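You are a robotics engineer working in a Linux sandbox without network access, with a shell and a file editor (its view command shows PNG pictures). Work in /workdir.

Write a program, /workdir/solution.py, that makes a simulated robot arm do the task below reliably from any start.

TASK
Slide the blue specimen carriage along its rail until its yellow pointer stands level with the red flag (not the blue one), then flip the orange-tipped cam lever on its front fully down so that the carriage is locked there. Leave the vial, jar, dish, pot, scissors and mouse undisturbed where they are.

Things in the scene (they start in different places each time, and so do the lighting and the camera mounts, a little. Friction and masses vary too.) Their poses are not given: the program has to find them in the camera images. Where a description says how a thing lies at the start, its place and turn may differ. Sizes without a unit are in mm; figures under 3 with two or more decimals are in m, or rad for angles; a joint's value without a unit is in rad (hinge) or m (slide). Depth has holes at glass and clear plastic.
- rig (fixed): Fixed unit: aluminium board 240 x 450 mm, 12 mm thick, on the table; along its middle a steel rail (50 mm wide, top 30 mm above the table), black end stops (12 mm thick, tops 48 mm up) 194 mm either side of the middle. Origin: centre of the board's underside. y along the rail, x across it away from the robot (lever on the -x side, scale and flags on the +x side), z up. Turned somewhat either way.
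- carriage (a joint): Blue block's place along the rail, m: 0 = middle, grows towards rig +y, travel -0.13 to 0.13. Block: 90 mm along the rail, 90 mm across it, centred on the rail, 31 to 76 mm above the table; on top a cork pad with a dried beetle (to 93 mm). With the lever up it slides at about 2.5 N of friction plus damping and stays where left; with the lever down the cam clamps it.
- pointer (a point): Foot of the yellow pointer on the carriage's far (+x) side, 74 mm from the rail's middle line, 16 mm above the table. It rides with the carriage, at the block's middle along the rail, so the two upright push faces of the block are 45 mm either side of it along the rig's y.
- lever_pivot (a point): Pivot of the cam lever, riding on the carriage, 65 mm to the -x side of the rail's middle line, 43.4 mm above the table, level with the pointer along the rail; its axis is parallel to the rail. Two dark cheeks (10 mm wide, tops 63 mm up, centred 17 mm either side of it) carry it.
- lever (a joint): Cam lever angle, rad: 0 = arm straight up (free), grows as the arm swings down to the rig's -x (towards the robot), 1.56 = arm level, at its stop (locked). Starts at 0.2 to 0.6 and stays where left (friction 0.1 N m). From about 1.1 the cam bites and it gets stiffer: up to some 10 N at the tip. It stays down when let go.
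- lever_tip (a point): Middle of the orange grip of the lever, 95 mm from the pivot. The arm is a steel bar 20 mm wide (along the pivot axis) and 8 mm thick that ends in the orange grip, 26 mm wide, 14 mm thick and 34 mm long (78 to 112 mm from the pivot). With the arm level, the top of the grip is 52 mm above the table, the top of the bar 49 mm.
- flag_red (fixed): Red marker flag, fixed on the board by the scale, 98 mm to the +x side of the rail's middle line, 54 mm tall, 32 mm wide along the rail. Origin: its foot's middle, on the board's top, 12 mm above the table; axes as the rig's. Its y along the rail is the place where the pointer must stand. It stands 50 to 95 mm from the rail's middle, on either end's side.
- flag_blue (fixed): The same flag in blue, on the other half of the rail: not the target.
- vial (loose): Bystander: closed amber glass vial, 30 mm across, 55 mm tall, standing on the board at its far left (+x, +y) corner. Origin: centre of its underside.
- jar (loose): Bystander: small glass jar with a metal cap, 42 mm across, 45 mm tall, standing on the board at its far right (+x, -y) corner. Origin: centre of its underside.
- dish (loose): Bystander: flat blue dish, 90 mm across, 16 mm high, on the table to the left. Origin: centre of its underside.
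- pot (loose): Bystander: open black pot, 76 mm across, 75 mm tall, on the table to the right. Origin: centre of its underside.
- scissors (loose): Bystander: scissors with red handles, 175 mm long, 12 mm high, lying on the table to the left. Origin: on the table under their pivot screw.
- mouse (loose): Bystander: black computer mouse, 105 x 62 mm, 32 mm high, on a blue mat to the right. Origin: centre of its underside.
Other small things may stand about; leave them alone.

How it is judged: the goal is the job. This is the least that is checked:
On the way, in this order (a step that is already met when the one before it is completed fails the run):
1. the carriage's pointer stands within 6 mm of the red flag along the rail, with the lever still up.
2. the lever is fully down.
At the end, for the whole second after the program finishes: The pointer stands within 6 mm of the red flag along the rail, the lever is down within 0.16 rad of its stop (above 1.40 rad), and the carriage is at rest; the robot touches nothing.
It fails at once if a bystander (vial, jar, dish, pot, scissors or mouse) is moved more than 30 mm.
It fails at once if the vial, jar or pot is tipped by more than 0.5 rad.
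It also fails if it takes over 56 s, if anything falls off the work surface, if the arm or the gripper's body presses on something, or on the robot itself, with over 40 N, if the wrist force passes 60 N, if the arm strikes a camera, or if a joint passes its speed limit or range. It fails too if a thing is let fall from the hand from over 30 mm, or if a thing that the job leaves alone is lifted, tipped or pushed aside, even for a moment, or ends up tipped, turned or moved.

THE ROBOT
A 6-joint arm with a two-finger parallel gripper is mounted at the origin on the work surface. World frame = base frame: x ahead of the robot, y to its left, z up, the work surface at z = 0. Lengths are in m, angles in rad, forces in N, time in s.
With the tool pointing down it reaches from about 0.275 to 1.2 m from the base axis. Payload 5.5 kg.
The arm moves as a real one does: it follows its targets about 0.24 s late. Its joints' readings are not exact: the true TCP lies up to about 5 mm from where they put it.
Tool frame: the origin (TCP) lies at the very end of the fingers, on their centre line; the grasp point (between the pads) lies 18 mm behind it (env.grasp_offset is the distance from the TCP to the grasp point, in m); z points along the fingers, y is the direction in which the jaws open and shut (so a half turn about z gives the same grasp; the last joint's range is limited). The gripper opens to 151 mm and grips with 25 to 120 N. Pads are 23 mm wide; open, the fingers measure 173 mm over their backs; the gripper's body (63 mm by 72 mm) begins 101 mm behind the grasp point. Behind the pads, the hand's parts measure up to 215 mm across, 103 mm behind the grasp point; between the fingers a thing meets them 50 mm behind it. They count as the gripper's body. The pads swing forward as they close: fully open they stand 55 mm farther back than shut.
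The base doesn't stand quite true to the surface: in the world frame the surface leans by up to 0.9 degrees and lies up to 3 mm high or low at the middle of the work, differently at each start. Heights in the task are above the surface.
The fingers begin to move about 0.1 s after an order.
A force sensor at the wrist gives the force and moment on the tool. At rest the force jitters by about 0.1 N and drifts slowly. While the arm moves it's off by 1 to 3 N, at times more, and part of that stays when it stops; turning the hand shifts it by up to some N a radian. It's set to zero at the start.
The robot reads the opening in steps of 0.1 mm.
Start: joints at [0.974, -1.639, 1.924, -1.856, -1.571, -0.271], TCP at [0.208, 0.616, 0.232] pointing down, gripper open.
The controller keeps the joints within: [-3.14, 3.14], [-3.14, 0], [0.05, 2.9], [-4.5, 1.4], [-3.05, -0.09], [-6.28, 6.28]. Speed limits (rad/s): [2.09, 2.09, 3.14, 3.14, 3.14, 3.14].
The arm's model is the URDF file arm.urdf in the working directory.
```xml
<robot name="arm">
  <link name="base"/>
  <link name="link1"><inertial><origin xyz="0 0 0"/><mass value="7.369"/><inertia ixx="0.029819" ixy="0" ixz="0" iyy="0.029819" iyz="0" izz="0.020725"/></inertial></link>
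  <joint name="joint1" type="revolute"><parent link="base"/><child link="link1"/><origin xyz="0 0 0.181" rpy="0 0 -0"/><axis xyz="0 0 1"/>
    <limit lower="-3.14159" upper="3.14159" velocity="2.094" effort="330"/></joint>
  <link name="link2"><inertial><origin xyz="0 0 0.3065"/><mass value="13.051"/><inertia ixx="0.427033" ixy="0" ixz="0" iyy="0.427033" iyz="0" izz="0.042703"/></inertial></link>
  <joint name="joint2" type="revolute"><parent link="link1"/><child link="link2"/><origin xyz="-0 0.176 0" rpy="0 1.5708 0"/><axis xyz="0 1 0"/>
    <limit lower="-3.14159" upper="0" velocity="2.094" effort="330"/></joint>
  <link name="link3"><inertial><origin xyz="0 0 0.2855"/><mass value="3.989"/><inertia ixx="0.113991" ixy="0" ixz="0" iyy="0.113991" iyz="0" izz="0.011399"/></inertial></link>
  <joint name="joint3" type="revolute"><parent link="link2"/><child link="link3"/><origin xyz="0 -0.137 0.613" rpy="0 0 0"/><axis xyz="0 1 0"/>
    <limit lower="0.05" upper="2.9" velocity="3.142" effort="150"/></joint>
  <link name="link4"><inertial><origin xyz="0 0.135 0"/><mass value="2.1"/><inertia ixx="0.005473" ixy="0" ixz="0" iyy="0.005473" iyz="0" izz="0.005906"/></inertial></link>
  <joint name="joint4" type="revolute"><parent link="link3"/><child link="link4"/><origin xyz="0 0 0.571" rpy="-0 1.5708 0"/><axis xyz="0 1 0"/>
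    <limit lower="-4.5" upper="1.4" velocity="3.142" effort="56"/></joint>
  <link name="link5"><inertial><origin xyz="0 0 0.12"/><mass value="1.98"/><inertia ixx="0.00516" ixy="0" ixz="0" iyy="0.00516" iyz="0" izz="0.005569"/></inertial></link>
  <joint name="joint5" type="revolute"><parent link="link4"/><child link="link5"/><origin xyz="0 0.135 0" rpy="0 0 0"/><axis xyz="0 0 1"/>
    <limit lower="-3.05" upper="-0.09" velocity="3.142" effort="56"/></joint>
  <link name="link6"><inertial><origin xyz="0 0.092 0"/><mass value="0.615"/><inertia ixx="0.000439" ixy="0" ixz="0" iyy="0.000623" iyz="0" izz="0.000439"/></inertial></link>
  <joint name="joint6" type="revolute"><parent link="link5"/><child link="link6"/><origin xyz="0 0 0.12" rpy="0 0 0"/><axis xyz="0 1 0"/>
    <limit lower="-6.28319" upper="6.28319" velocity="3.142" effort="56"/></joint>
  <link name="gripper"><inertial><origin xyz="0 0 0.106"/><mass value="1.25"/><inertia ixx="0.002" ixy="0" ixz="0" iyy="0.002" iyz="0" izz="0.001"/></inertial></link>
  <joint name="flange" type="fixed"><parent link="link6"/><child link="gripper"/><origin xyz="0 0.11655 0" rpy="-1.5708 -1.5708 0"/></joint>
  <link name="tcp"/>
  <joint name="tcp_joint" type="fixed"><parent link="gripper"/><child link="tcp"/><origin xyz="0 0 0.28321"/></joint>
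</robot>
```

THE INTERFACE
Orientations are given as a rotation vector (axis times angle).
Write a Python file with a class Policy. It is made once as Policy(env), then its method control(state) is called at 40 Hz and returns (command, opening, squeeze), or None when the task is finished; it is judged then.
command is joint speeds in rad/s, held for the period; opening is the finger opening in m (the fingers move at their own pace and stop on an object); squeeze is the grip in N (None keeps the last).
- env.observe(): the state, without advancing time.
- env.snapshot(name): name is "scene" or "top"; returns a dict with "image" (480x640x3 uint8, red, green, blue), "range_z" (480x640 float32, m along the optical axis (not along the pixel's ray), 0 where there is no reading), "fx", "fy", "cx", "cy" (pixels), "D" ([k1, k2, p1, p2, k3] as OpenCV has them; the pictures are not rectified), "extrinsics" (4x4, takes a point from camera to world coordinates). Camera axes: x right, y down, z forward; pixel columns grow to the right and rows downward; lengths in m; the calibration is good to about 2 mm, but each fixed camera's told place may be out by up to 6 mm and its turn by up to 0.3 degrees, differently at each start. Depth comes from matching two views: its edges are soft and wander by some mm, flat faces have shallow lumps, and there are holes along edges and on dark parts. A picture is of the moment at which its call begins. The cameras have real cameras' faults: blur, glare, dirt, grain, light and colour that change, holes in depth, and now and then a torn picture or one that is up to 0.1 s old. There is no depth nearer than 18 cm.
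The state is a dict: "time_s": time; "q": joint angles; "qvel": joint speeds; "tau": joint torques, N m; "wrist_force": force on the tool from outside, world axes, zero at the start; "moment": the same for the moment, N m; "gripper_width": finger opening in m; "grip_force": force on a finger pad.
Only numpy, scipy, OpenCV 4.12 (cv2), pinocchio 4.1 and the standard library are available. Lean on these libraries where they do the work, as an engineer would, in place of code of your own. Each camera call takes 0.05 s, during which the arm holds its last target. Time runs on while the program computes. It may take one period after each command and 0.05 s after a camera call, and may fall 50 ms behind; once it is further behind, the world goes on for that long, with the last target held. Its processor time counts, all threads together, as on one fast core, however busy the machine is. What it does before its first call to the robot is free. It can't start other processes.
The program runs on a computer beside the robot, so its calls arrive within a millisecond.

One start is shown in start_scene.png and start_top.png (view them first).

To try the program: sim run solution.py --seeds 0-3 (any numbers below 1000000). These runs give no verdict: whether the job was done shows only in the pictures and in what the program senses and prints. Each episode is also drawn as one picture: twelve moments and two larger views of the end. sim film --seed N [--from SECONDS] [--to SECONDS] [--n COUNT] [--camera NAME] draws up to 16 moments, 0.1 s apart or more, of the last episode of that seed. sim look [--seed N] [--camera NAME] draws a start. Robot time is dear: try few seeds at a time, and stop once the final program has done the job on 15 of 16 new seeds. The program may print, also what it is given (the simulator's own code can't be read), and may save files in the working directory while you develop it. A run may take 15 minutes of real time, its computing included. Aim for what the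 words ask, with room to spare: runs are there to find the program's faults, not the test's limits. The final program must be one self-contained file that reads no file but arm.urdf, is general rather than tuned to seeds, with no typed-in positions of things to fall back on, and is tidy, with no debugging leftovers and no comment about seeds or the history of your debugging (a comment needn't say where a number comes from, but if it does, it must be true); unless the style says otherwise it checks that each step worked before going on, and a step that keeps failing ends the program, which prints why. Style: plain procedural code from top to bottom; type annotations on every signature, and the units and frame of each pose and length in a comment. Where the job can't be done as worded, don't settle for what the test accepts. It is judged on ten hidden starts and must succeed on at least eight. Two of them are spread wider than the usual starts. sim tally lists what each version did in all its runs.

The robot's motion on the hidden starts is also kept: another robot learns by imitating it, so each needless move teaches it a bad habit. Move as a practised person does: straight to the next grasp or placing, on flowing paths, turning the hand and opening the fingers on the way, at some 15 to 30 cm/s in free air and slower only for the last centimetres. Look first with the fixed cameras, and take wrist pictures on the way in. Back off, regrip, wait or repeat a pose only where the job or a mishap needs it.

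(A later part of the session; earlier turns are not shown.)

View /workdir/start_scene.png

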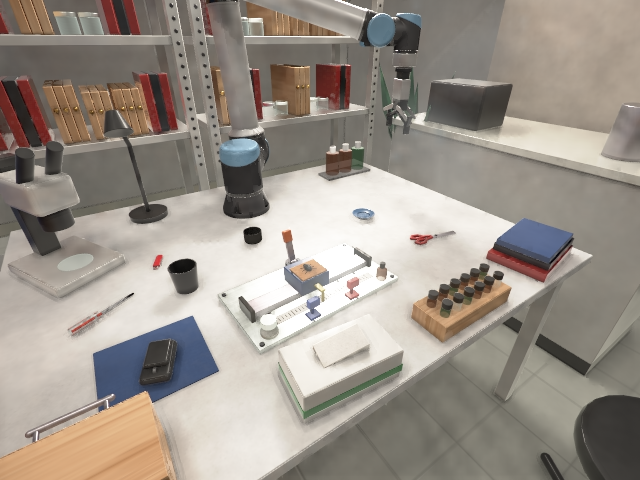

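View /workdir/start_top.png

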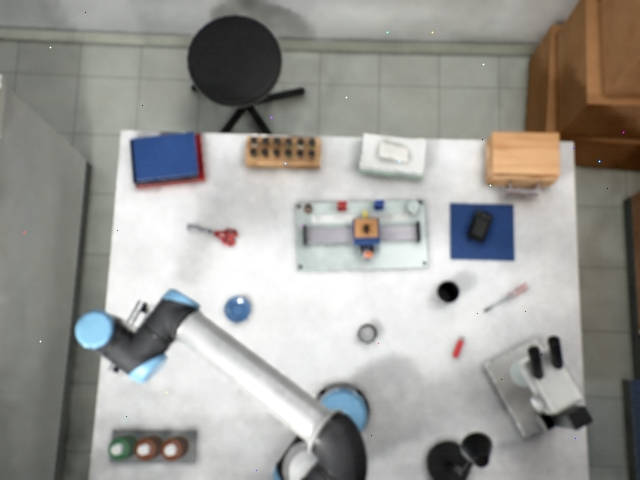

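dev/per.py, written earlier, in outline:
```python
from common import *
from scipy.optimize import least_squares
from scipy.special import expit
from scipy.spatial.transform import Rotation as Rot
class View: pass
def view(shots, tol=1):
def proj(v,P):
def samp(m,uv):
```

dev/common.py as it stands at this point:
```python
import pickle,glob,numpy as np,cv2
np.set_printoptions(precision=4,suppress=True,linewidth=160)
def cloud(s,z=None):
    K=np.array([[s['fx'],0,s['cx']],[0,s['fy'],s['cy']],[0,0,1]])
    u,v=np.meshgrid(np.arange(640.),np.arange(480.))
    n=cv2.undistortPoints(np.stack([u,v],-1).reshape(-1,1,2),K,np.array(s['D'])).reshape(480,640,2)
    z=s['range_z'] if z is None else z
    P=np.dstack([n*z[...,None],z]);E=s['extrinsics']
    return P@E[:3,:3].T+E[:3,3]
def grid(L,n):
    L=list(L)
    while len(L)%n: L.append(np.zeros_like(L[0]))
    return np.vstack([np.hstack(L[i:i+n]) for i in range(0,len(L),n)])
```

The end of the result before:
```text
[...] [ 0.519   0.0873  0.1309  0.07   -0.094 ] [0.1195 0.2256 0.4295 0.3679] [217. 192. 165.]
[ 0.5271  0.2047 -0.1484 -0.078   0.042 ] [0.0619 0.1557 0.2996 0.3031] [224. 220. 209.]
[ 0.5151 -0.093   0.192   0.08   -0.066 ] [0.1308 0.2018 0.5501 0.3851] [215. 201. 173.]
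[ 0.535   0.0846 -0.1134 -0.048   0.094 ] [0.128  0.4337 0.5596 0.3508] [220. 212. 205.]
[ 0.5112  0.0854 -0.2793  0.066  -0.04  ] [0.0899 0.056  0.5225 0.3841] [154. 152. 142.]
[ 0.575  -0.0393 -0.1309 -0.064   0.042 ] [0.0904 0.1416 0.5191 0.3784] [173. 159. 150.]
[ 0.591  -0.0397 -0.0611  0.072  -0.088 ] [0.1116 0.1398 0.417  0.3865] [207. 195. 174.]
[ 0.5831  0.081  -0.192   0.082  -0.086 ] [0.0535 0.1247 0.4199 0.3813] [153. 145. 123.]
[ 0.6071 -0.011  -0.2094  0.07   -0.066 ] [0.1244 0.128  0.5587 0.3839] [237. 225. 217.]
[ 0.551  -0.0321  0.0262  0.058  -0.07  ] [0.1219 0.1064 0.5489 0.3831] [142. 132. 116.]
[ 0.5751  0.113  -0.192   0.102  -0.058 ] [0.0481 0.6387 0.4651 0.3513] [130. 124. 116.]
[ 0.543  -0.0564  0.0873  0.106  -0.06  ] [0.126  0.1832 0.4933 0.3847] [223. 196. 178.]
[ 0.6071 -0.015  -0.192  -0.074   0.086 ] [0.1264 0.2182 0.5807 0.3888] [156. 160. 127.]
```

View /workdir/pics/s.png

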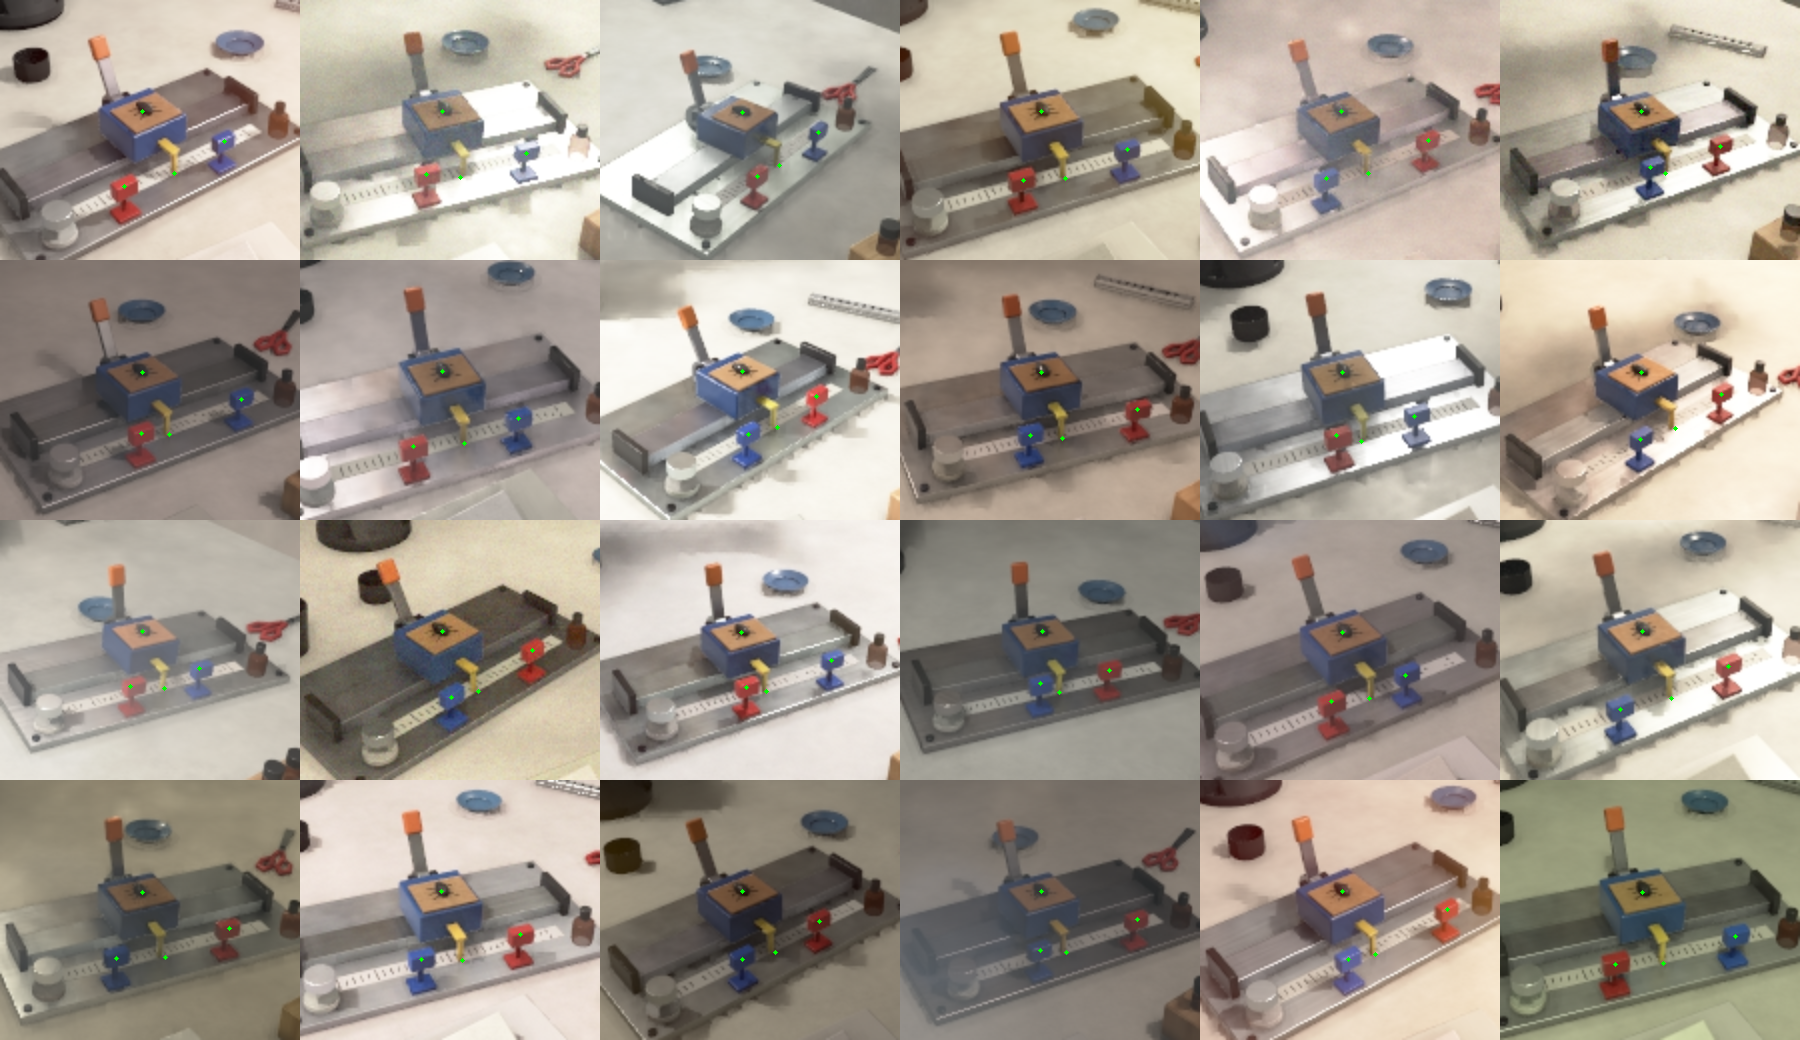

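```bash
cd /workdir; cat > dev/fit.py <<'E'
from per import *
import time,sys
DIM=dict(hx=7,hy=16,hz0=46,fx=14,fy=14,fz=16,pw=2.5,cx0=-30,cx1=40,cy=36,cz=79,ax1=77,ay=5,az0=46,az1=51,nx=2,ny=2,bx0=-10,bx1=20,by=8,bz=90)
def boxes(p,D,car=0):
    B=[]
    def add(x0,x1,y,hw,z0,z1): B.append([[x0/1e3,y-hw/1e3,z0/1e3],[x1/1e3,y+hw/1e3,z1/1e3]])
    for y in p[3:5]:
        add(98-D['hx'],98+D['hx'],y,D['hy'],D['hz0'],66)
        add(98-D['pw'],98+D['pw'],y,D['pw'],D['fz'],D['hz0'])
        add(98-D['fx'],98+D['fx'],y,D['fy'],12,D['fz'])
    add(45,D['ax1'],car,D['ay'],D['az0'],D['az1'])
    add(74-D['nx'],74+D['nx'],car,D['ny'],16,D['az0'])
    add(D['bx0'],D['bx1'],0,D['by'],D['cz'],D['bz'])
    add(D['cx0'],D['cx1'],0,D['cy'],76,D['cz'])
    add(-45,45,0,45,31,76)
    return np.array(B)
FACES=np.array([[[1,0,0],[1,1,0],[1,1,1],[1,0,1]],[[0,0,0],[1,0,0],[1,0,1],[0,0,1]],[[0,0,1],[1,0,1],[1,1,1],[0,1,1]]],float)
def quads(v,p,B,dz=0):
    c,s=np.cos(p[2]),np.sin(p[2]);Rz=np.array([[c,-s,0],[s,c,0],[0,0,1]])
    P=B[:,0,None,None]+FACES*(B[:,1]-B[:,0])[:,None,None]
    return proj(v,P@Rz.T+[p[0],p[1],dz])
def cover(Q,px,sig):
    A=np.zeros((len(Q),3,len(px)),np.float32);free=np.ones(len(px),np.float32)
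    for i,q in enumerate(Q):
        lo,hi=q.min((0,1))-3,q.max((0,1))+3
        k=np.flatnonzero(((px>lo)&(px<hi)).all(1))
        e=np.roll(q,-1,1)-q;n=np.stack([e[...,1],-e[...,0]],-1);n/=np.linalg.norm(n,axis=-1,keepdims=True)
        d=n@px[k].T-(n*q).sum(-1)[...,None]
        S=expit(d/sig); cv=(S[:,0]+S[:,2]-1).clip(0)*(S[:,1]+S[:,3]-1).clip(0)
        A[i][:,k]=cv*free[k]; free[k]*=(1-cv.sum(0)).clip(0)
    return A.reshape(-1,len(px))
def pixels(Q,r=2):
    m=np.zeros((480,640),np.uint8)
    for q in Q.reshape(-1,4,2): cv2.fillConvexPoly(m,q.round().astype(np.int32),1)
    m=cv2.dilate(m,cv2.getStructuringElement(2,(2*r+1,2*r+1)))
    return np.argwhere(m)[:,::-1]
CH=np.array([[1,-1,0],[-.5,-.5,1]]).T
def resid(v,p,D,px,sig,dz=0,car=0,full=False):
    A=cover(quads(v,p,boxes(p,D,car),dz),px,sig); A=np.vstack([A,np.ones(len(px))])
    y=v.im[px[:,1],px[:,0]]@CH
    c=np.linalg.solve(A@A.T+.01*np.eye(len(A)),A@y)
    return (A.T@c,y) if full else (A.T@c-y).ravel()
def fit(v,p,D,sig=.35,free=(0,1,2,3,4)):
    x=np.r_[p,0,0][:7];free=list(free)
    for sg,r in((.8,3),(sig,2)):
        px=pixels(quads(v,x,boxes(x,D),x[5]),r)
        def f(u):
            z=x.copy();z[free]=u;return resid(v,z,D,px,sg,z[5],z[6])
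        o=least_squares(lambda u:f(u-1),x[free]+1,diff_step=1e-4,x_scale=1e-3,loss='soft_l1',f_scale=.04,xtol=1e-5,ftol=1e-4);x[free]=o.x-1
    return x,px,o
if __name__=='__main__':
    V=[view(pickle.load(open(f,'rb'))['scene']) for f in sorted(glob.glob('data/*.pkl'))]
    D=dict(DIM);P=[coarse(v)[0] for v in V];sig=.35
    keys=[k for k in D if k!='hy']
    for it in range(4):
        F=[fit(v,p,D,sig,(0,1,2,3,4,5)) for v,p in zip(V,P)];P=[f[0] for f in F]
        # joint step with the poses eliminated
        H=0;g=0
        for v,(p,px,_) in zip(V,F):
            r=resid(v,p,D,px,sig,p[5]);J=[]
            for k in keys: J.append((resid(v,p,{**D,k:D[k]+.1},px,sig,p[5])-r)/.1)
            J.append((resid(v,p,D,px,sig+.01,p[5])-r)/.01)
            Jp=[]
            for i in range(6):
                q=p.copy();q[i]+=1e-4;Jp.append((resid(v,q,D,px,sig,q[5])-r)/1e-4)
            w=(1+(r/.04)**2)**-.25;J=np.array(J).T*w[:,None];Jp=np.array(Jp).T*w[:,None]
            J=J-Jp@np.linalg.lstsq(Jp,J,rcond=None)[0];H=H+J.T@J;g=g+J.T@(r*w)
        st=-np.linalg.solve(H+.003*np.eye(len(H)),g)
        for k,s in zip(keys,st): D[k]=round(float(D[k]+np.clip(s,-3,3)),2)
        sig+=st[-1];print(D,sig,sum(f[2].cost for f in F),flush=True)
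    for v,p in zip(V,P): print(p,v.plane@[p[0],p[1],1]*1e3)
    pickle.dump((D,sig,P),open('dev/dim.pkl','wb'))
    L=[]
    for v,(p,px,_) in list(zip(V,F))[:8]:
        Q=quads(v,p,boxes(p,D),p[5]);x0,y0=px.min(0)-3
        a=cv2.resize(v.raw[y0:y0+75,x0:x0+90,::-1].astype(np.uint8),None,fx=5,fy=5,interpolation=cv2.INTER_CUBIC)
        cv2.polylines(a,list(((Q.reshape(-1,4,2)-[x0,y0]+.5)*5*16-8).astype(np.int32)),True,(0,255,0),1,cv2.LINE_AA,4);L.append(a)
    cv2.imwrite('pics/s.png',grid(L,4))
E
OMP_NUM_THREADS=1 OPENBLAS_NUM_THREADS=1 python3 dev/fit.py
```

View /workdir/pics/s.png

```text
{'hx': 6.54, 'hy': 16, 'hz0': 45.02, 'fx': 13.81, 'fy': 14.77, 'fz': 16.73, 'pw': 2.47, 'cx0': -27.0, 'cx1': 41.77, 'cy': 37.0, 'cz': 80.29, 'ax1': 77.63, 'ay': 5.79, 'az0': 46.94, 'az1': 52.15, 'nx': 2.25, 'ny': 2.11, 'bx0': -9.45, 'bx1': 20.34, 'by': 7.84, 'bz': 89.1} 0.4672572611528527 57.36307695701847
{'hx': 6.27, 'hy': 16, 'hz0': 44.45, 'fx': 13.44, 'fy': 15.44, 'fz': 17.1, 'pw': 2.44, 'cx0': -24.0, 'cx1': 43.72, 'cy': 38.13, 'cz': 81.59, 'ax1': 78.36, 'ay': 6.44, 'az0': 48.09, 'az1': 53.43, 'nx': 2.91, 'ny': 2.09, 'bx0': -8.08, 'bx1': 20.63, 'by': 7.82, 'bz': 88.38} 0.50844537919303 38.56877067829503
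{'hx': 6.19, 'hy': 16, 'hz0': 44.27, 'fx': 13.21, 'fy': 15.84, 'fz': 17.25, 'pw': 2.46, 'cx0': -23.06, 'cx1': 44.49, 'cy': 38.86, 'cz': 82.05, 'ax1': 78.52, 'ay': 6.71, 'az0': 48.67, 'az1': 54.14, 'nx': 3.23, 'ny': 2.1, 'bx0': -7.28, 'bx1': 20.59, 'by': 7.85, 'bz': 88.16} 0.5109916745068063 28.77914285523156
{'hx': 6.18, 'hy': 16, 'hz0': 44.23, 'fx': 13.04, 'fy': 16.05, 'fz': 17.35, 'pw': 2.49, 'cx0': -23.1, 'cx1': 44.47, 'cy': 39.36, 'cz': 81.99, 'ax1': 78.33, 'ay': 6.85, 'az0': 48.97, 'az1': 54.48, 'nx': 2.98, 'ny': 2.24, 'bx0': -6.9, 'bx1': 20.32, 'by': 7.9, 'bz': 88.19} 0.5108921935658018 26.49655266096027
[ 0.5565 -0.0452  0.0458 -0.0967  0.0627  0.0017  0.    ] -6.757983280140357
[ 0.587   0.0628 -0.2453 -0.0646  0.081  -0.0031  0.    ] 12.738159575658507
[ 0.5536  0.1571  0.228  -0.0912  0.0693 -0.0008  0.    ] 0.7519898442099968
[ 0.5888 -0.002  -0.2086 -0.0674  0.0804 -0.0014  0.    ] -0.6292135372645403
[ 0.552   0.0434 -0.0624  0.0856 -0.0812  0.0011  0.    ] 4.57121257717406
[ 0.5769  0.1198 -0.1142  0.0735 -0.0428 -0.0002  0.    ] -0.5814437372851537
[ 0.577   0.0804 -0.1403 -0.0578  0.1049  0.0036  0.    ] 1.3335350734616247
[ 0.6188 -0.0274 -0.2076 -0.0755  0.0614 -0.0005  0.    ] 7.397398967065887
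[ 0.5476  0.0812  0.1375  0.062  -0.0791  0.0016  0.    ] -7.563698486078511
[ 0.5697  0.085  -0.2333  0.1012 -0.0581  0.0006  0.    ] -5.379388395804124
[ 0.5444 -0.0652 -0.1748 -0.0444  0.0633 -0.0027  0.    ] 0.9414045458420294
[ 0.5186  0.082   0.1384  0.0794 -0.0892  0.0008  0.    ] -1.5753871552873586
[ 0.5278  0.2017 -0.1594 -0.0689  0.0481  0.0001  0.    ] -8.700999234466623
[ 0.5151 -0.098   0.1797  0.0861 -0.0584  0.0014  0.    ] 0.21434506793304148
[ 0.5305  0.0859 -0.1241 -0.0447  0.099  -0.0031  0.    ] -0.3872121711076381
[ 0.5156  0.0775 -0.2329  0.0662 -0.042   0.0037  0.    ] -7.331451591494904
[ 0.577  -0.04   -0.0762 -0.0709  0.0387  0.0014  0.    ] -2.695631805160998
[ 0.589  -0.0405 -0.0666  0.0742 -0.0868  0.0008  0.    ] -1.4013567053245322
[ 0.5759  0.0794 -0.216   0.0876 -0.0774 -0.003   0.    ] 1.565457817229975
[ 0.6017 -0.0084 -0.2199  0.0723 -0.0642 -0.0047  0.    ] 5.6595741963506585
[ 0.5448 -0.0319  0.0072  0.0632 -0.0649 -0.003   0.    ] 3.4084944372565515
[ 0.5768  0.1058 -0.205   0.1053 -0.0532  0.0022  0.    ] 4.935568331748836
[ 0.545  -0.0605  0.0754  0.1082 -0.0566  0.0022  0.    ] -3.194820108237486
[ 0.6041 -0.0141 -0.1949 -0.0734  0.0886 -0.0008  0.    ] 4.573089135618818
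```

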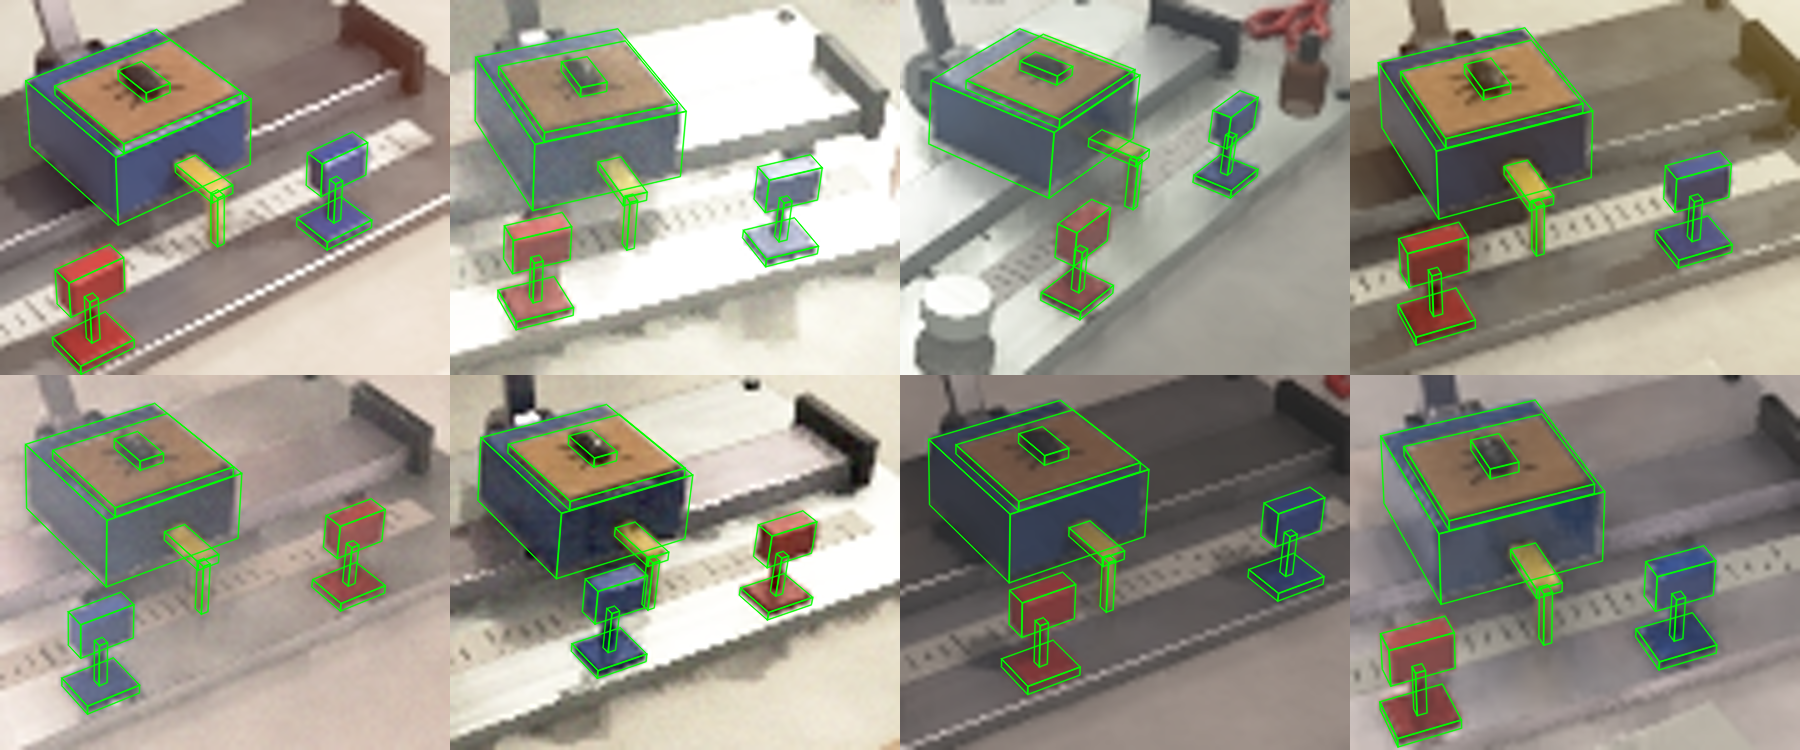

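```bash
cd /workdir; cat > solution.py <<'E'
"""Slide the specimen carriage to the red flag, then lock it with the cam lever.

The hand grips the block by its two push faces and slides it until the scene
camera shows the pointer level with the flag. It then lets go, shuts its fingers
and sweeps the lever down along its arc until it feels the stop.

Units: m, rad, N, s, unless a comment says otherwise. Frames:
  world  the robot's base frame.
  table  the world frame, tilted and raised so that the surface is z = 0.
  rig    the rig's axes (x across the rail, y along it, z up); the origin is on
         the surface, under the middle of the block where it was first seen.
"""
from collections.abc import Callable, Generator
from dataclasses import dataclass
from typing import Any

import cv2
import numpy as np
import pinocchio as pin
from scipy.ndimage import uniform_filter1d
from scipy.optimize import least_squares
from scipy.special import expit

Command = tuple[np.ndarray, float, float]  # joint speeds rad/s, opening m, squeeze N
Steps = Generator[Command, None, Any]

PERIOD = 0.025  # s
TRIES = 3

# Coloured parts as boxes, nearest to the scene camera first: x from, x to, half
# width along the rail, z from, z to (rig frame, written in mm). The sizes that
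# the task does not give were measured in scene pictures.
FLAG = np.array([[92, 104, 16, 44, 66],  # head
                 [95.5, 100.5, 2.5, 17, 44],  # post
                 [85, 111, 16, 12, 17]]) / 1000  # foot
CARRIAGE = np.array([[45, 78, 7, 49, 54.5],  # pointer's arm
                     [71, 77, 2, 16, 49],  # pointer's pin
                     [-7, 20, 8, 82, 88],  # beetle
                     [-23, 44.5, 39.5, 76, 82],  # cork pad
                     [-45, 45, 45, 31, 76]]) / 1000  # block
# The part of the carriage that the gripping hand does not hide, in the same form.
CARRIAGE_FRONT = np.array([[45, 78, 7, 16, 54.5], [30, 45, 45, 31, 82]]) / 1000
FLAG_X, FLAG_HEAD_Z = 0.098, 0.055  # m, rig frame
CORK_X, CORK_Z = 0.011, 0.082  # m, rig frame: middle of the pad's top
BLOCK_LENGTH = 0.090  # m, along the rail
PIVOT_X, PIVOT_Z = -0.065, 0.0434  # m, rig frame
LEVER_RADIUS = 0.095  # m, pivot to the middle of the orange grip
LEVER_HALF_THICKNESS = 0.007  # m, at the orange grip
LEVER_STOP, LEVER_BITES = 1.56, 1.1  # rad

PAD_HALF_WIDTH = 0.0115  # m
STRADDLE_OPENING, RELEASE_OPENING = 0.135, 0.108  # m
SQUEEZE = 25.0  # N
GRIP_Z = 0.042  # m, rig frame: TCP height that puts the pads on the push faces
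HOVER_Z = 0.150  # m, rig frame: TCP height at which the open fingers clear the lever
FAST, MEDIUM, SLOW, CREEP = 0.28, 0.15, 0.08, 0.008  # m/s
BUMP_FORCE = 25.0  # N, ends a move that should meet little resistance
STOP_FORCE = 18.0  # N, more than the cam takes: the lever is on its stop
ALIGNED = 0.0015  # m, pointer to flag along the rail: good enough to lock
TOLERANCE = 0.006  # m, the same distance: most that the task allows


class StepFailed(Exception):
    """A step could not be done; the message says why."""


# ---------------------------------------------------------------- seeing

@dataclass
class Camera:
    matrix: np.ndarray  # 3x3, pixels
    distortion: np.ndarray  # OpenCV's five coefficients
    in_table: pin.SE3  # the camera's pose, table frame, m
    white: np.ndarray  # the table's red, green and blue, 0 to 255


@dataclass
class Rig:
    camera: Camera
    table: pin.SE3  # the table frame's pose, world frame, m
    layout: np.ndarray  # origin x, y (m) and yaw (rad), table frame; red and blue flag y (m), rig frame


def take_picture(env: Any) -> dict:
    """A scene snapshot, as the median of three so that a torn or stale one drops out."""
    shots = [env.snapshot("scene") for _ in range(3)]
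    picture = dict(shots[-1])
    for key in ("image", "range_z"):
        a, b, c = (shot[key] for shot in shots)
        picture[key] = np.maximum(np.minimum(a, b), np.minimum(np.maximum(a, b), c))
    return picture


def planar_pose(x: float, y: float, yaw: float) -> pin.SE3:
    """The pose on the surface at x, y (m), turned by yaw (rad); table frame."""
    return pin.SE3(pin.rpy.rpyToMatrix(0.0, 0.0, yaw), np.array([x, y, 0.0]))


def transform(pose: pin.SE3, points: np.ndarray) -> np.ndarray:
    """Points (..., 3), m, taken from the pose's own frame to the frame it is given in."""
    return points @ pose.rotation.T + pose.translation


def project(camera: Camera, points: np.ndarray) -> np.ndarray:
    """Pixels (..., 2) of points (..., 3), m, table frame."""
    local = transform(camera.in_table.inverse(), points).reshape(-1, 3)
    pixels, _ = cv2.projectPoints(local, np.zeros(3), np.zeros(3), camera.matrix, camera.distortion)
    return pixels.reshape(*points.shape[:-1], 2)


def sample(camera: Camera, values: np.ndarray, points: np.ndarray) -> np.ndarray:
    """An image's values where a grid of points (n, m, 3), m, table frame, appears in it."""
    return cv2.remap(values, project(camera, points).astype(np.float32), None, cv2.INTER_LINEAR)


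def find_table(picture: dict) -> tuple[Camera, pin.SE3, np.ndarray]:
    """The camera, the table's pose (world frame) and each pixel's height (m, table frame, NaN in holes)."""
    matrix = np.array([[picture["fx"], 0, picture["cx"]], [0, picture["fy"], picture["cy"]], [0, 0, 1.0]])
    distortion = np.array(picture["D"], float)
    in_world = pin.SE3(np.array(picture["extrinsics"], float))
    depth = np.where(picture["range_z"] > 0, picture["range_z"], np.nan)[::2, ::2]
    pixels = 2.0 * np.dstack(np.indices(depth.shape)[::-1])
    rays = cv2.undistortPoints(pixels.reshape(-1, 1, 2), matrix, distortion).reshape(pixels.shape)
    points = transform(in_world, np.dstack([rays * depth[..., None], depth]))

    near = (np.abs(points[..., 2]) < 0.04) & (np.hypot(points[..., 0], points[..., 1]) < 1.0)
    if near.sum() < 1000:
        raise StepFailed("the table is not seen")
    design, heights = np.c_[points[near, :2], np.ones(near.sum())], points[near, 2]
    flat = np.ones(len(heights), bool)
    for band in (0.02, 0.01, 0.006, 0.004, 0.004):  # m
        plane = np.linalg.lstsq(design[flat], heights[flat], rcond=None)[0]
        flat = np.abs(heights - design @ plane) < band
    table = pin.SE3(pin.exp3(np.array([plane[1], -plane[0], 0.0])), np.array([0.0, 0.0, plane[2]]))

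    white = np.median(picture["image"][::2, ::2][near][flat], axis=0).astype(np.float32)
    height = transform(table.inverse(), points)[..., 2]
    height = cv2.resize(height, None, fx=2, fy=2, interpolation=cv2.INTER_NEAREST)
    return Camera(matrix, distortion, table.inverse() * in_world, white), table, height


def colour_maps(camera: Camera, picture: dict) -> dict[str, np.ndarray]:
    """How red, blue and orange each pixel is (0 to 1), whatever its brightness."""
    image = cv2.GaussianBlur(picture["image"] / camera.white, (0, 0), 0.8)
    r, g, b = cv2.split(image)
    brightness = (r + g + b) / 3 + 0.1
    scores = {"red": np.minimum(r - g, r - 2 * g + b) / 0.6,
              "blue": (b - r) / 0.4,
              "orange": np.minimum(r - g, 2 * (g - b)) / 0.3}
    return {name: np.clip(score / brightness, 0, 1) for name, score in scores.items()}


def search_layout(camera: Camera, picture: dict, height: np.ndarray) -> np.ndarray:
    """A rough Rig.layout: a cork pad with blue round it, and a line of two flags beside it."""
    colours = colour_maps(camera, picture)
    raised = ~((height < 0.025) | (height > 0.1))
    pad_high = ~(np.abs(height - CORK_Z) > 0.015)
    x, y = np.mgrid[0.28:1.0:0.005, -0.5:0.5:0.005]  # m, table frame: where the arm can work
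    grid = np.dstack([x, y, np.full_like(x, CORK_Z)])
    maps = sample(camera, np.dstack([colours["orange"] * pad_high, colours["blue"] * raised]), grid)
    score = cv2.blur(maps[..., 0], (15, 15)) * np.minimum(cv2.blur(maps[..., 1], (27, 27)), 0.1)
    cork = grid.reshape(-1, 3)[score.argmax()]

    yaw, along = np.mgrid[-0.9:0.9:0.015, -0.24:0.24:0.003]  # rad, table frame; m, rig frame
    across = FLAG_X - CORK_X
    heads = np.dstack([cork[0] + across * np.cos(yaw) - along * np.sin(yaw),
                       cork[1] + across * np.sin(yaw) + along * np.cos(yaw),
                       np.full_like(yaw, FLAG_HEAD_Z)])
    flags = cv2.GaussianBlur(np.dstack([colours["red"] * raised, colours["blue"] * raised]), (0, 0), 2.5)
    flags = sample(camera, flags, heads)
    best = flags.max(axis=1).prod(axis=1).argmax()
    if flags[best].max(axis=0).min() < 0.15:
        raise StepFailed("no carriage with a red and a blue flag beside it is seen")
    turn = yaw[best, 0]
    return np.array([cork[0] - CORK_X * np.cos(turn), cork[1] - CORK_X * np.sin(turn), turn,
                     *along[best, flags[best].argmax(axis=0)]])


def box_faces(camera: Camera, layout: np.ndarray, groups: list[tuple[np.ndarray, float]]) -> np.ndarray:
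    """Pixel corners (boxes, 3, 4, 2) of the faces towards the camera; each group is boxes at a y (m, rig frame)."""
    pose = planar_pose(*layout[:3])
    low = np.vstack([np.c_[b[:, 0], y - b[:, 2], b[:, 3]] for b, y in groups])
    high = np.vstack([np.c_[b[:, 1], y + b[:, 2], b[:, 4]] for b, y in groups])
    eye = pose.actInv(camera.in_table.translation)
    near, far = np.where(eye > low, high, low), np.where(eye > low, low, high)
    square = np.array([[0, 0, 0], [0, 1, 0], [0, 1, 1], [0, 0, 1]])
    unit_faces = np.array([np.roll(square, axis, axis=1) for axis in range(3)])
    return project(camera, transform(pose, near[:, None, None] + unit_faces * (far - near)[:, None, None]))


def pixels_near(faces: np.ndarray, shape: tuple[int, int], margin: int) -> np.ndarray:
    """Columns and rows (n, 2) of the pixels on the faces or within margin pixels of them."""
    mask = np.zeros(shape, np.uint8)
    for corners in faces.reshape(-1, 4, 2):
        cv2.fillConvexPoly(mask, corners.round().astype(np.int32), 1)
    mask = cv2.dilate(mask, cv2.getStructuringElement(cv2.MORPH_ELLIPSE, (2 * margin + 1,) * 2))
    if not mask.any():
        raise StepFailed("the rig is outside the picture")
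    return np.argwhere(mask)[:, ::-1]


def colour_misfit(faces: np.ndarray, pixels: np.ndarray, chroma: np.ndarray, blur: float) -> np.ndarray:
    """What is left of the pixels' chroma once each face, and the background, is drawn in its best colour."""
    edges = np.roll(faces, -1, axis=2) - faces
    normals = edges[..., ::-1] * [1, -1] / np.linalg.norm(edges, axis=-1, keepdims=True)
    normals *= np.sign((normals * (faces.mean(axis=2, keepdims=True) - faces)).sum(-1, keepdims=True))
    offsets = (normals * faces).sum(-1, keepdims=True)
    low, high = faces.min(axis=(1, 2)) - 4, faces.max(axis=(1, 2)) + 4
    u, v = pixels.T
    cover, uncovered = np.zeros((len(faces), 3, len(pixels))), np.ones(len(pixels))
    for i in range(len(faces)):
        close = np.flatnonzero((u > low[i, 0]) & (u < high[i, 0]) & (v > low[i, 1]) & (v < high[i, 1]))
        inside = expit((normals[i] @ pixels[close].T - offsets[i]) / blur)
        share = (inside[:, :2] + inside[:, 2:] - 1).clip(0).prod(axis=1)
        cover[i][:, close] = share * uncovered[close]
        uncovered[close] *= (1 - share.sum(axis=0)).clip(0)
    design = np.vstack([cover.reshape(-1, len(pixels)), np.ones(len(pixels))])
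    colours = np.linalg.solve(design @ design.T + 0.01 * np.eye(len(design)), design @ chroma)
    return (design.T @ colours - chroma).ravel()


def fit_boxes(camera: Camera, picture: dict, guess: np.ndarray, drawn: Callable[[np.ndarray], np.ndarray],
              compared: Callable[[np.ndarray], np.ndarray]) -> np.ndarray:
    """The values (m, rad) near guess whose drawn faces best match the picture round the compared faces."""
    values = guess
    for blur, margin in ((1.0, 4), (0.5, 2)):  # pixels
        pixels = pixels_near(compared(values), picture["image"].shape[:2], margin)
        r, g, b = (picture["image"][pixels[:, 1], pixels[:, 0]] / camera.white).T
        chroma = np.c_[r - g, b - (r + g) / 2]
        fit = least_squares(lambda trial: colour_misfit(drawn(trial), pixels, chroma, blur), values,
                            x_scale="jac", loss="soft_l1", f_scale=0.08, ftol=3e-3, max_nfev=8)
        values = fit.x
    if fit.fun.var() > 0.3 * chroma.var(axis=0).mean():
        raise StepFailed("the picture does not match the carriage and flags")
    return values


def rig_faces(camera: Camera, layout: np.ndarray, carriage_y: float) -> np.ndarray:
    """Pixel corners of the faces of both flags and of the carriage at carriage_y (m, rig frame)."""
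    return box_faces(camera, layout, [(FLAG, layout[3]), (FLAG, layout[4]), (CARRIAGE, carriage_y)])


def see_rig(picture: dict) -> Rig:
    """Find the table, the carriage and the flags."""
    camera, table, height = find_table(picture)

    def faces(layout: np.ndarray) -> np.ndarray:
        return rig_faces(camera, layout, 0.0)

    return Rig(camera, table, fit_boxes(camera, picture, search_layout(camera, picture, height), faces, faces))


def see_carriage(picture: dict, rig: Rig, expected: float) -> float:
    """The pointer's y (m, rig frame), which lies near the expected y."""
    return fit_boxes(rig.camera, picture, np.array([expected]),
                     lambda y: rig_faces(rig.camera, rig.layout, y[0]),
                     lambda y: box_faces(rig.camera, rig.layout, [(CARRIAGE_FRONT, y[0])]))[0]


def lever_point(angle: np.ndarray, y: float, proud: float) -> np.ndarray:
    """Points (n, 3), m, rig frame, proud m above the grip's middle at each lever angle (rad), carriage at y."""
    return np.c_[PIVOT_X - LEVER_RADIUS * np.sin(angle) + proud * np.cos(angle), np.full(len(angle), y),
                 PIVOT_Z + LEVER_RADIUS * np.cos(angle) + proud * np.sin(angle)]


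def see_lever(picture: dict, rig: Rig, carriage_y: float) -> float:
    """The lever's angle (rad): where the orange lies along its arc, with the carriage at y (m, rig frame)."""
    angles = np.arange(-0.2, 2.0, 0.01)
    arc = transform(planar_pose(*rig.layout[:3]), lever_point(angles, carriage_y, 0.0))
    orange = sample(rig.camera, colour_maps(rig.camera, picture)["orange"], arc[None])[0]
    if orange.max() < 0.2:
        raise StepFailed("the lever's orange grip is not seen")
    return float(np.median(angles[orange > orange.max() / 2]))


def look(env: Any, see: Callable[..., Any], *known: Any) -> Any:
    """What see makes of a fresh picture; a picture that it rejects is taken again."""
    for _ in range(TRIES - 1):
        try:
            return see(take_picture(env), *known)
        except StepFailed as reason:
            print(f"Looking again: {reason}.")
    return see(take_picture(env), *known)


# ---------------------------------------------------------------- moving

@dataclass
class Arm:
    env: Any
    model: pin.Model
    data: pin.Data
    target: np.ndarray  # rad, the joint angles that the commands so far add up to
    opening: float  # m, as last ordered
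    rig: pin.SE3  # the rig frame's pose, world frame, m
    down: np.ndarray  # the tool's working rotation, rig frame: fingers down, jaws along the rail


def tool_pose(arm: Arm, joints: np.ndarray) -> pin.SE3:
    """The TCP's pose (m, rig frame) at the joint angles (rad)."""
    pin.framesForwardKinematics(arm.model, arm.data, joints)
    return arm.rig.actInv(arm.data.oMf[arm.model.getFrameId("tcp")])


def tool_position(arm: Arm) -> np.ndarray:
    """Where the joint readings put the TCP now (m, rig frame)."""
    return tool_pose(arm, arm.env.observe()["q"]).translation.copy()


def wrist_force(arm: Arm) -> np.ndarray:
    """The force on the tool (N, rig axes)."""
    return arm.rig.rotation.T @ arm.env.observe()["wrist_force"]


def ready_arm(env: Any, model: pin.Model, rig: Rig) -> Arm:
    """The arm, set to work in the rig frame with the hand turned the shorter way round."""
    state = env.observe()
    pose = rig.table * planar_pose(*rig.layout[:3])
    # The surface's height is known better from the base than from the camera's mounting.
    pose.translation = pose.translation * [1.0, 1.0, 0.2]
    arm = Arm(env, model, model.createData(), np.array(state["q"]), state["gripper_width"], pose, np.eye(3))
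    side = 1.0 if tool_pose(arm, arm.target).rotation[1, 1] > 0 else -1.0
    arm.down = np.diag([-side, side, -1.0])
    return arm


def command_towards(arm: Arm, goal: pin.SE3) -> Command:
    """The command that brings the TCP's target to the goal pose (m, rig frame) in one period."""
    joints = arm.target.copy()
    for _ in range(2):
        error = pin.log6(tool_pose(arm, joints).actInv(goal)).vector
        jacobian = pin.computeFrameJacobian(arm.model, arm.data, joints, arm.model.getFrameId("tcp"))
        joints += np.linalg.solve(jacobian, error)
    speeds = (joints - arm.target) / PERIOD
    speeds /= max(1.0, np.max(np.abs(speeds) / (0.7 * arm.model.velocityLimit)))
    arm.target = arm.target + speeds * PERIOD
    return speeds, arm.opening, SQUEEZE


def follow(arm: Arm, legs: list[tuple[Any, float, float]], blend: float, force_limit: float = np.inf) -> Steps:
    """Move along legs of (end point m in the rig frame, speed m/s, opening m) in one flowing motion.

    Corners and changes of speed are rounded over blend seconds, and the hand takes its working
    rotation during the first leg. Returns False at once if the wrist force passes the limit (N).
    """
    start = tool_pose(arm, arm.target)
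    ends, speeds, openings = zip(*legs)
    knots = np.zeros((len(legs) + 1, 6))  # position m, and rotation vector rad off the working rotation
    knots[0] = np.r_[start.translation, pin.log3(start.rotation @ arm.down.T)]
    knots[1:, :3] = ends
    knot_times = np.r_[0.0, np.cumsum(np.linalg.norm(np.diff(knots[:, :3], axis=0), axis=1) / speeds)]
    times = np.arange(-blend / 2 + PERIOD, knot_times[-1] + blend / 2 + PERIOD, PERIOD)
    path = np.column_stack([np.interp(times, knot_times, column) for column in knots.T])
    for _ in range(2):
        path = uniform_filter1d(path, 2 * int(blend / PERIOD / 4) + 1, axis=0, mode="nearest")
    for time, point in zip(times, path):
        if np.linalg.norm(wrist_force(arm)) > force_limit:
            return False
        arm.opening = openings[np.searchsorted(knot_times[1:-1], time)]
        yield command_towards(arm, pin.SE3(pin.exp3(point[3:]) @ arm.down, point[:3]))
    return True


def hold_until(arm: Arm, done: Callable[[dict], bool], timeout: float) -> Steps:
    """Hold the target until done(state) is true, for at most timeout seconds; returns whether it was."""
    for _ in range(round(timeout / PERIOD)):
        if done(arm.env.observe()):
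            return True
        yield np.zeros(6), arm.opening, SQUEEZE
    return False


def settle(arm: Arm, within: float) -> Steps:
    """Let the lagging arm come within a distance (m) of its target."""
    goal = tool_pose(arm, arm.target).translation
    yield from hold_until(arm, lambda _: np.linalg.norm(tool_position(arm) - goal) < within, 0.6)


# ---------------------------------------------------------------- the job

def grip_carriage(arm: Arm, rig: Rig) -> Steps:
    """Come down astride the block and close on it, which also centres it between the fingers."""
    y = 0.0  # m, rig frame
    for _ in range(TRIES):
        arrived = yield from follow(arm, [([0.0, y, HOVER_Z], FAST, STRADDLE_OPENING),
                                          ([0.0, y, GRIP_Z + 0.02], MEDIUM, STRADDLE_OPENING),
                                          ([0.0, y, GRIP_Z], SLOW, STRADDLE_OPENING)], 0.6, BUMP_FORCE)
        if arrived:
            arm.opening = BLOCK_LENGTH - 0.01
            gripped = yield from hold_until(arm, lambda state: state["grip_force"] > SQUEEZE / 2, 2.0)
            if gripped and abs(arm.env.observe()["gripper_width"] - BLOCK_LENGTH) < 0.005:
                return
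        print("The grip missed; lifting the hand to look again.")
        x, y, _ = tool_position(arm)
        yield from follow(arm, [([x, y, HOVER_Z], MEDIUM, STRADDLE_OPENING)], 0.2)
        yield from settle(arm, 0.005)
        y = look(arm.env, see_carriage, rig, y)
    raise StepFailed("the block could not be gripped")


def slide_to_flag(arm: Arm, rig: Rig) -> Steps:
    """Slide the gripped block until the pointer is seen level with the red flag."""
    flag_y = rig.layout[3]
    error = flag_y - look(arm.env, see_carriage, rig, tool_position(arm)[1])
    for _ in range(TRIES):
        goal = tool_pose(arm, arm.target).translation + [0.0, error, 0.0]
        if not (yield from follow(arm, [(goal, MEDIUM, arm.opening)], 0.4, BUMP_FORCE)):
            raise StepFailed("the carriage is jammed")
        yield from settle(arm, 0.0004)
        error = flag_y - look(arm.env, see_carriage, rig, flag_y)
        if abs(error) < ALIGNED:
            return
    raise StepFailed(f"the pointer stays {1000 * abs(error):.1f} mm from the red flag")


def lock_lever(arm: Arm, rig: Rig) -> Steps:
    """Let go of the block, shut the fingers behind the lever, sweep it down to its stop and lift off."""
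    x, y, _ = tool_pose(arm, arm.target).translation
    # TCP points (m, rig frame) that put the fingertips' leading edge on the grip's upper face.
    arc = lever_point(np.linspace(0.1, LEVER_STOP, 16), y, LEVER_HALF_THICKNESS) + [PAD_HALF_WIDTH, 0.0, 0.0]
    stop = arc[-1]
    arm.opening = RELEASE_OPENING
    if not (yield from hold_until(arm, lambda state: state["grip_force"] < 1.0, 1.0)):
        raise StepFailed("the fingers do not let go of the block")
    yield from follow(arm, [([x, y, 0.11], MEDIUM, RELEASE_OPENING), (arc[0] + [0.02, 0, 0], MEDIUM, 0.0)], 0.4)
    yield from hold_until(arm, lambda state: state["gripper_width"] < 0.005, 2.0)
    legs = [(point, SLOW, 0.0) for point in arc if point[2] > stop[2] + 0.015]
    legs += [(stop + [0.0, 0.0, 0.012], SLOW, 0.0), (stop - [0.0, 0.0, 0.012], CREEP, 0.0)]
    yield from follow(arm, legs, 0.3, STOP_FORCE)
    yield from follow(arm, [(stop + [0.0, 0.0, 0.06], MEDIUM, 0.0)], 0.2)
    yield from settle(arm, 0.005)
    print("lever", look(arm.env, see_lever, rig, rig.layout[3]))


def do_job(env: Any, model: pin.Model) -> Steps:
    """The whole job, from the first look to the last check."""
    try:
        rig = look(env, see_rig)
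        arm = ready_arm(env, model, rig)
        yield from grip_carriage(arm, rig)
        yield from slide_to_flag(arm, rig)
        yield from lock_lever(arm, rig)
        error = look(env, see_carriage, rig, rig.layout[3]) - rig.layout[3]
        if abs(error) > TOLERANCE:
            raise StepFailed(f"the carriage is locked {1000 * abs(error):.1f} mm from the red flag")
        print(f"Locked with the pointer {1000 * error:+.1f} mm from the red flag.")
    except StepFailed as reason:
        print(f"Stopped: {reason}.")


class Policy:
    def __init__(self, env: Any) -> None:
        self.steps = do_job(env, pin.buildModelFromUrdf("arm.urdf"))

    def control(self, state: dict) -> Command | None:
        return next(self.steps, None)
E
cat > dev/off.py <<'E'
from common import *
import sys,time; sys.path.insert(0,'.')
import solution as S
class Env:
    def __init__(s,d,n='scene'): s.d=d[n];s.i=-1
    def snapshot(s,n): s.i+=1; return s.d[s.i%len(s.d)]
if __name__=='__main__':
  R=[]
  for f in sorted(glob.glob('data/*.pkl')):
    d=pickle.load(open(f,'rb'));t=time.process_time()
    p=S.take_picture(Env(d));rig=S.see_rig(p);t1=time.process_time()
    c=[S.see_carriage(p,rig,e)*1e3 for e in(0,-.015,.015)];t2=time.process_time()
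    l=S.see_lever(p,rig,0);t3=time.process_time()
    print(rig.layout,np.round(c,2),round(l,2),np.round([t1-t,(t2-t1)/3,t3-t2],3))
E
export OMP_NUM_THREADS=1 OPENBLAS_NUM_THREADS=1; python3 dev/off.py
```

```text
[ 0.5543 -0.0442  0.0461 -0.0965  0.0635] [-0.64 -0.64 -0.64] 0.47 [0.625 0.078 0.094]
[ 0.59    0.0597 -0.2493 -0.0637  0.0812] [-0.03 -0.03 -0.05] 0.58 [0.412 0.075 0.014]
[ 0.5546  0.1557  0.2261 -0.0903  0.0696] [-0.05 -0.07  0.07] 0.36 [0.249 0.06  0.01 ]
[ 0.5901 -0.0034 -0.2101 -0.0667  0.0807] [-0.24 -0.24 -0.24] 0.56 [0.24  0.054 0.01 ]
[ 0.5507  0.0438 -0.0625  0.0864 -0.0809] [-0.36 -0.36 -0.25] 0.53 [0.239 0.063 0.009]
[ 0.5767  0.1192 -0.1141  0.0738 -0.0424] [-0.22 -0.23 -0.09] 0.29 [0.277 0.051 0.01 ]
[ 0.5726  0.0838 -0.1403 -0.0576  0.1064] [-0.32 -0.33 -0.33] 0.52 [0.228 0.057 0.01 ]
[ 0.619  -0.028  -0.2087 -0.075   0.0619] [-0.3  -0.3  -0.29] 0.42 [0.212 0.057 0.013]
[ 0.5457  0.0824  0.1366  0.0626 -0.0788] [-0.49 -0.6  -0.49] 0.56 [0.45  0.094 0.015]
[ 0.5688  0.0852 -0.2335  0.1018 -0.0577] [-0.46 -0.46 -0.41] 0.58 [0.354 0.096 0.013]
[ 0.5474 -0.0674 -0.1782 -0.0435  0.0639] [-0.1  -0.07 -0.06] 0.41 [0.28 0.06 0.01]
[ 0.5175  0.0826  0.1335  0.0766 -0.0882] [-0.21 -0.17 -0.12] 0.27 [0.377 0.059 0.014]
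[ 0.5277  0.2016 -0.1606 -0.0685  0.0485] [-0.48 -0.57 -0.5 ] 0.28 [0.371 0.06  0.01 ]
[ 0.5133 -0.0975  0.1785  0.087  -0.0577] [-0.42 -0.42 -0.17] 0.62 [0.194 0.059 0.009]
[ 0.5341  0.0825 -0.1258 -0.0439  0.099 ] [-0.38 -0.38 -0.32] 0.25 [0.199 0.057 0.01 ]
[ 0.5109  0.081  -0.2359  0.0674 -0.0414] [-0.25 -0.25 -0.23] 0.27 [0.233 0.058 0.01 ]
[ 0.5752 -0.0393 -0.0761 -0.0707  0.0392] [-0.47 -0.45 -0.39] 0.59 [0.293 0.062 0.01 ]
[ 0.5881 -0.0403 -0.0673  0.0748 -0.0863] [-0.16 -0.16 -0.13] 0.44 [0.287 0.062 0.01 ]
[ 0.5792  0.0761 -0.2159  0.0875 -0.0767] [-0.19 -0.19 -0.14] 0.26 [0.273 0.055 0.01 ]
[ 0.6069 -0.0127 -0.2193  0.0717 -0.0633] [-0.25 -0.25 -0.22] 0.54 [0.249 0.066 0.009]
[ 0.5481 -0.0344  0.0065  0.0631 -0.0643] [-0.45 -0.5  -0.45] 0.51 [0.236 0.059 0.011]
[ 0.5743  0.1079 -0.2085  0.1062 -0.0527] [-0.09 -0.08 -0.07] 0.43 [0.262 0.048 0.01 ]
[ 0.5426 -0.0596  0.0736  0.1092 -0.056 ] [-0.2 -0.2  0. ] 0.28 [0.198 0.06  0.013]
[ 0.6047 -0.0151 -0.1956 -0.0728  0.089 ] [-0.19 -0.19 -0.19] 0.51 [0.245 0.058 0.009]
```

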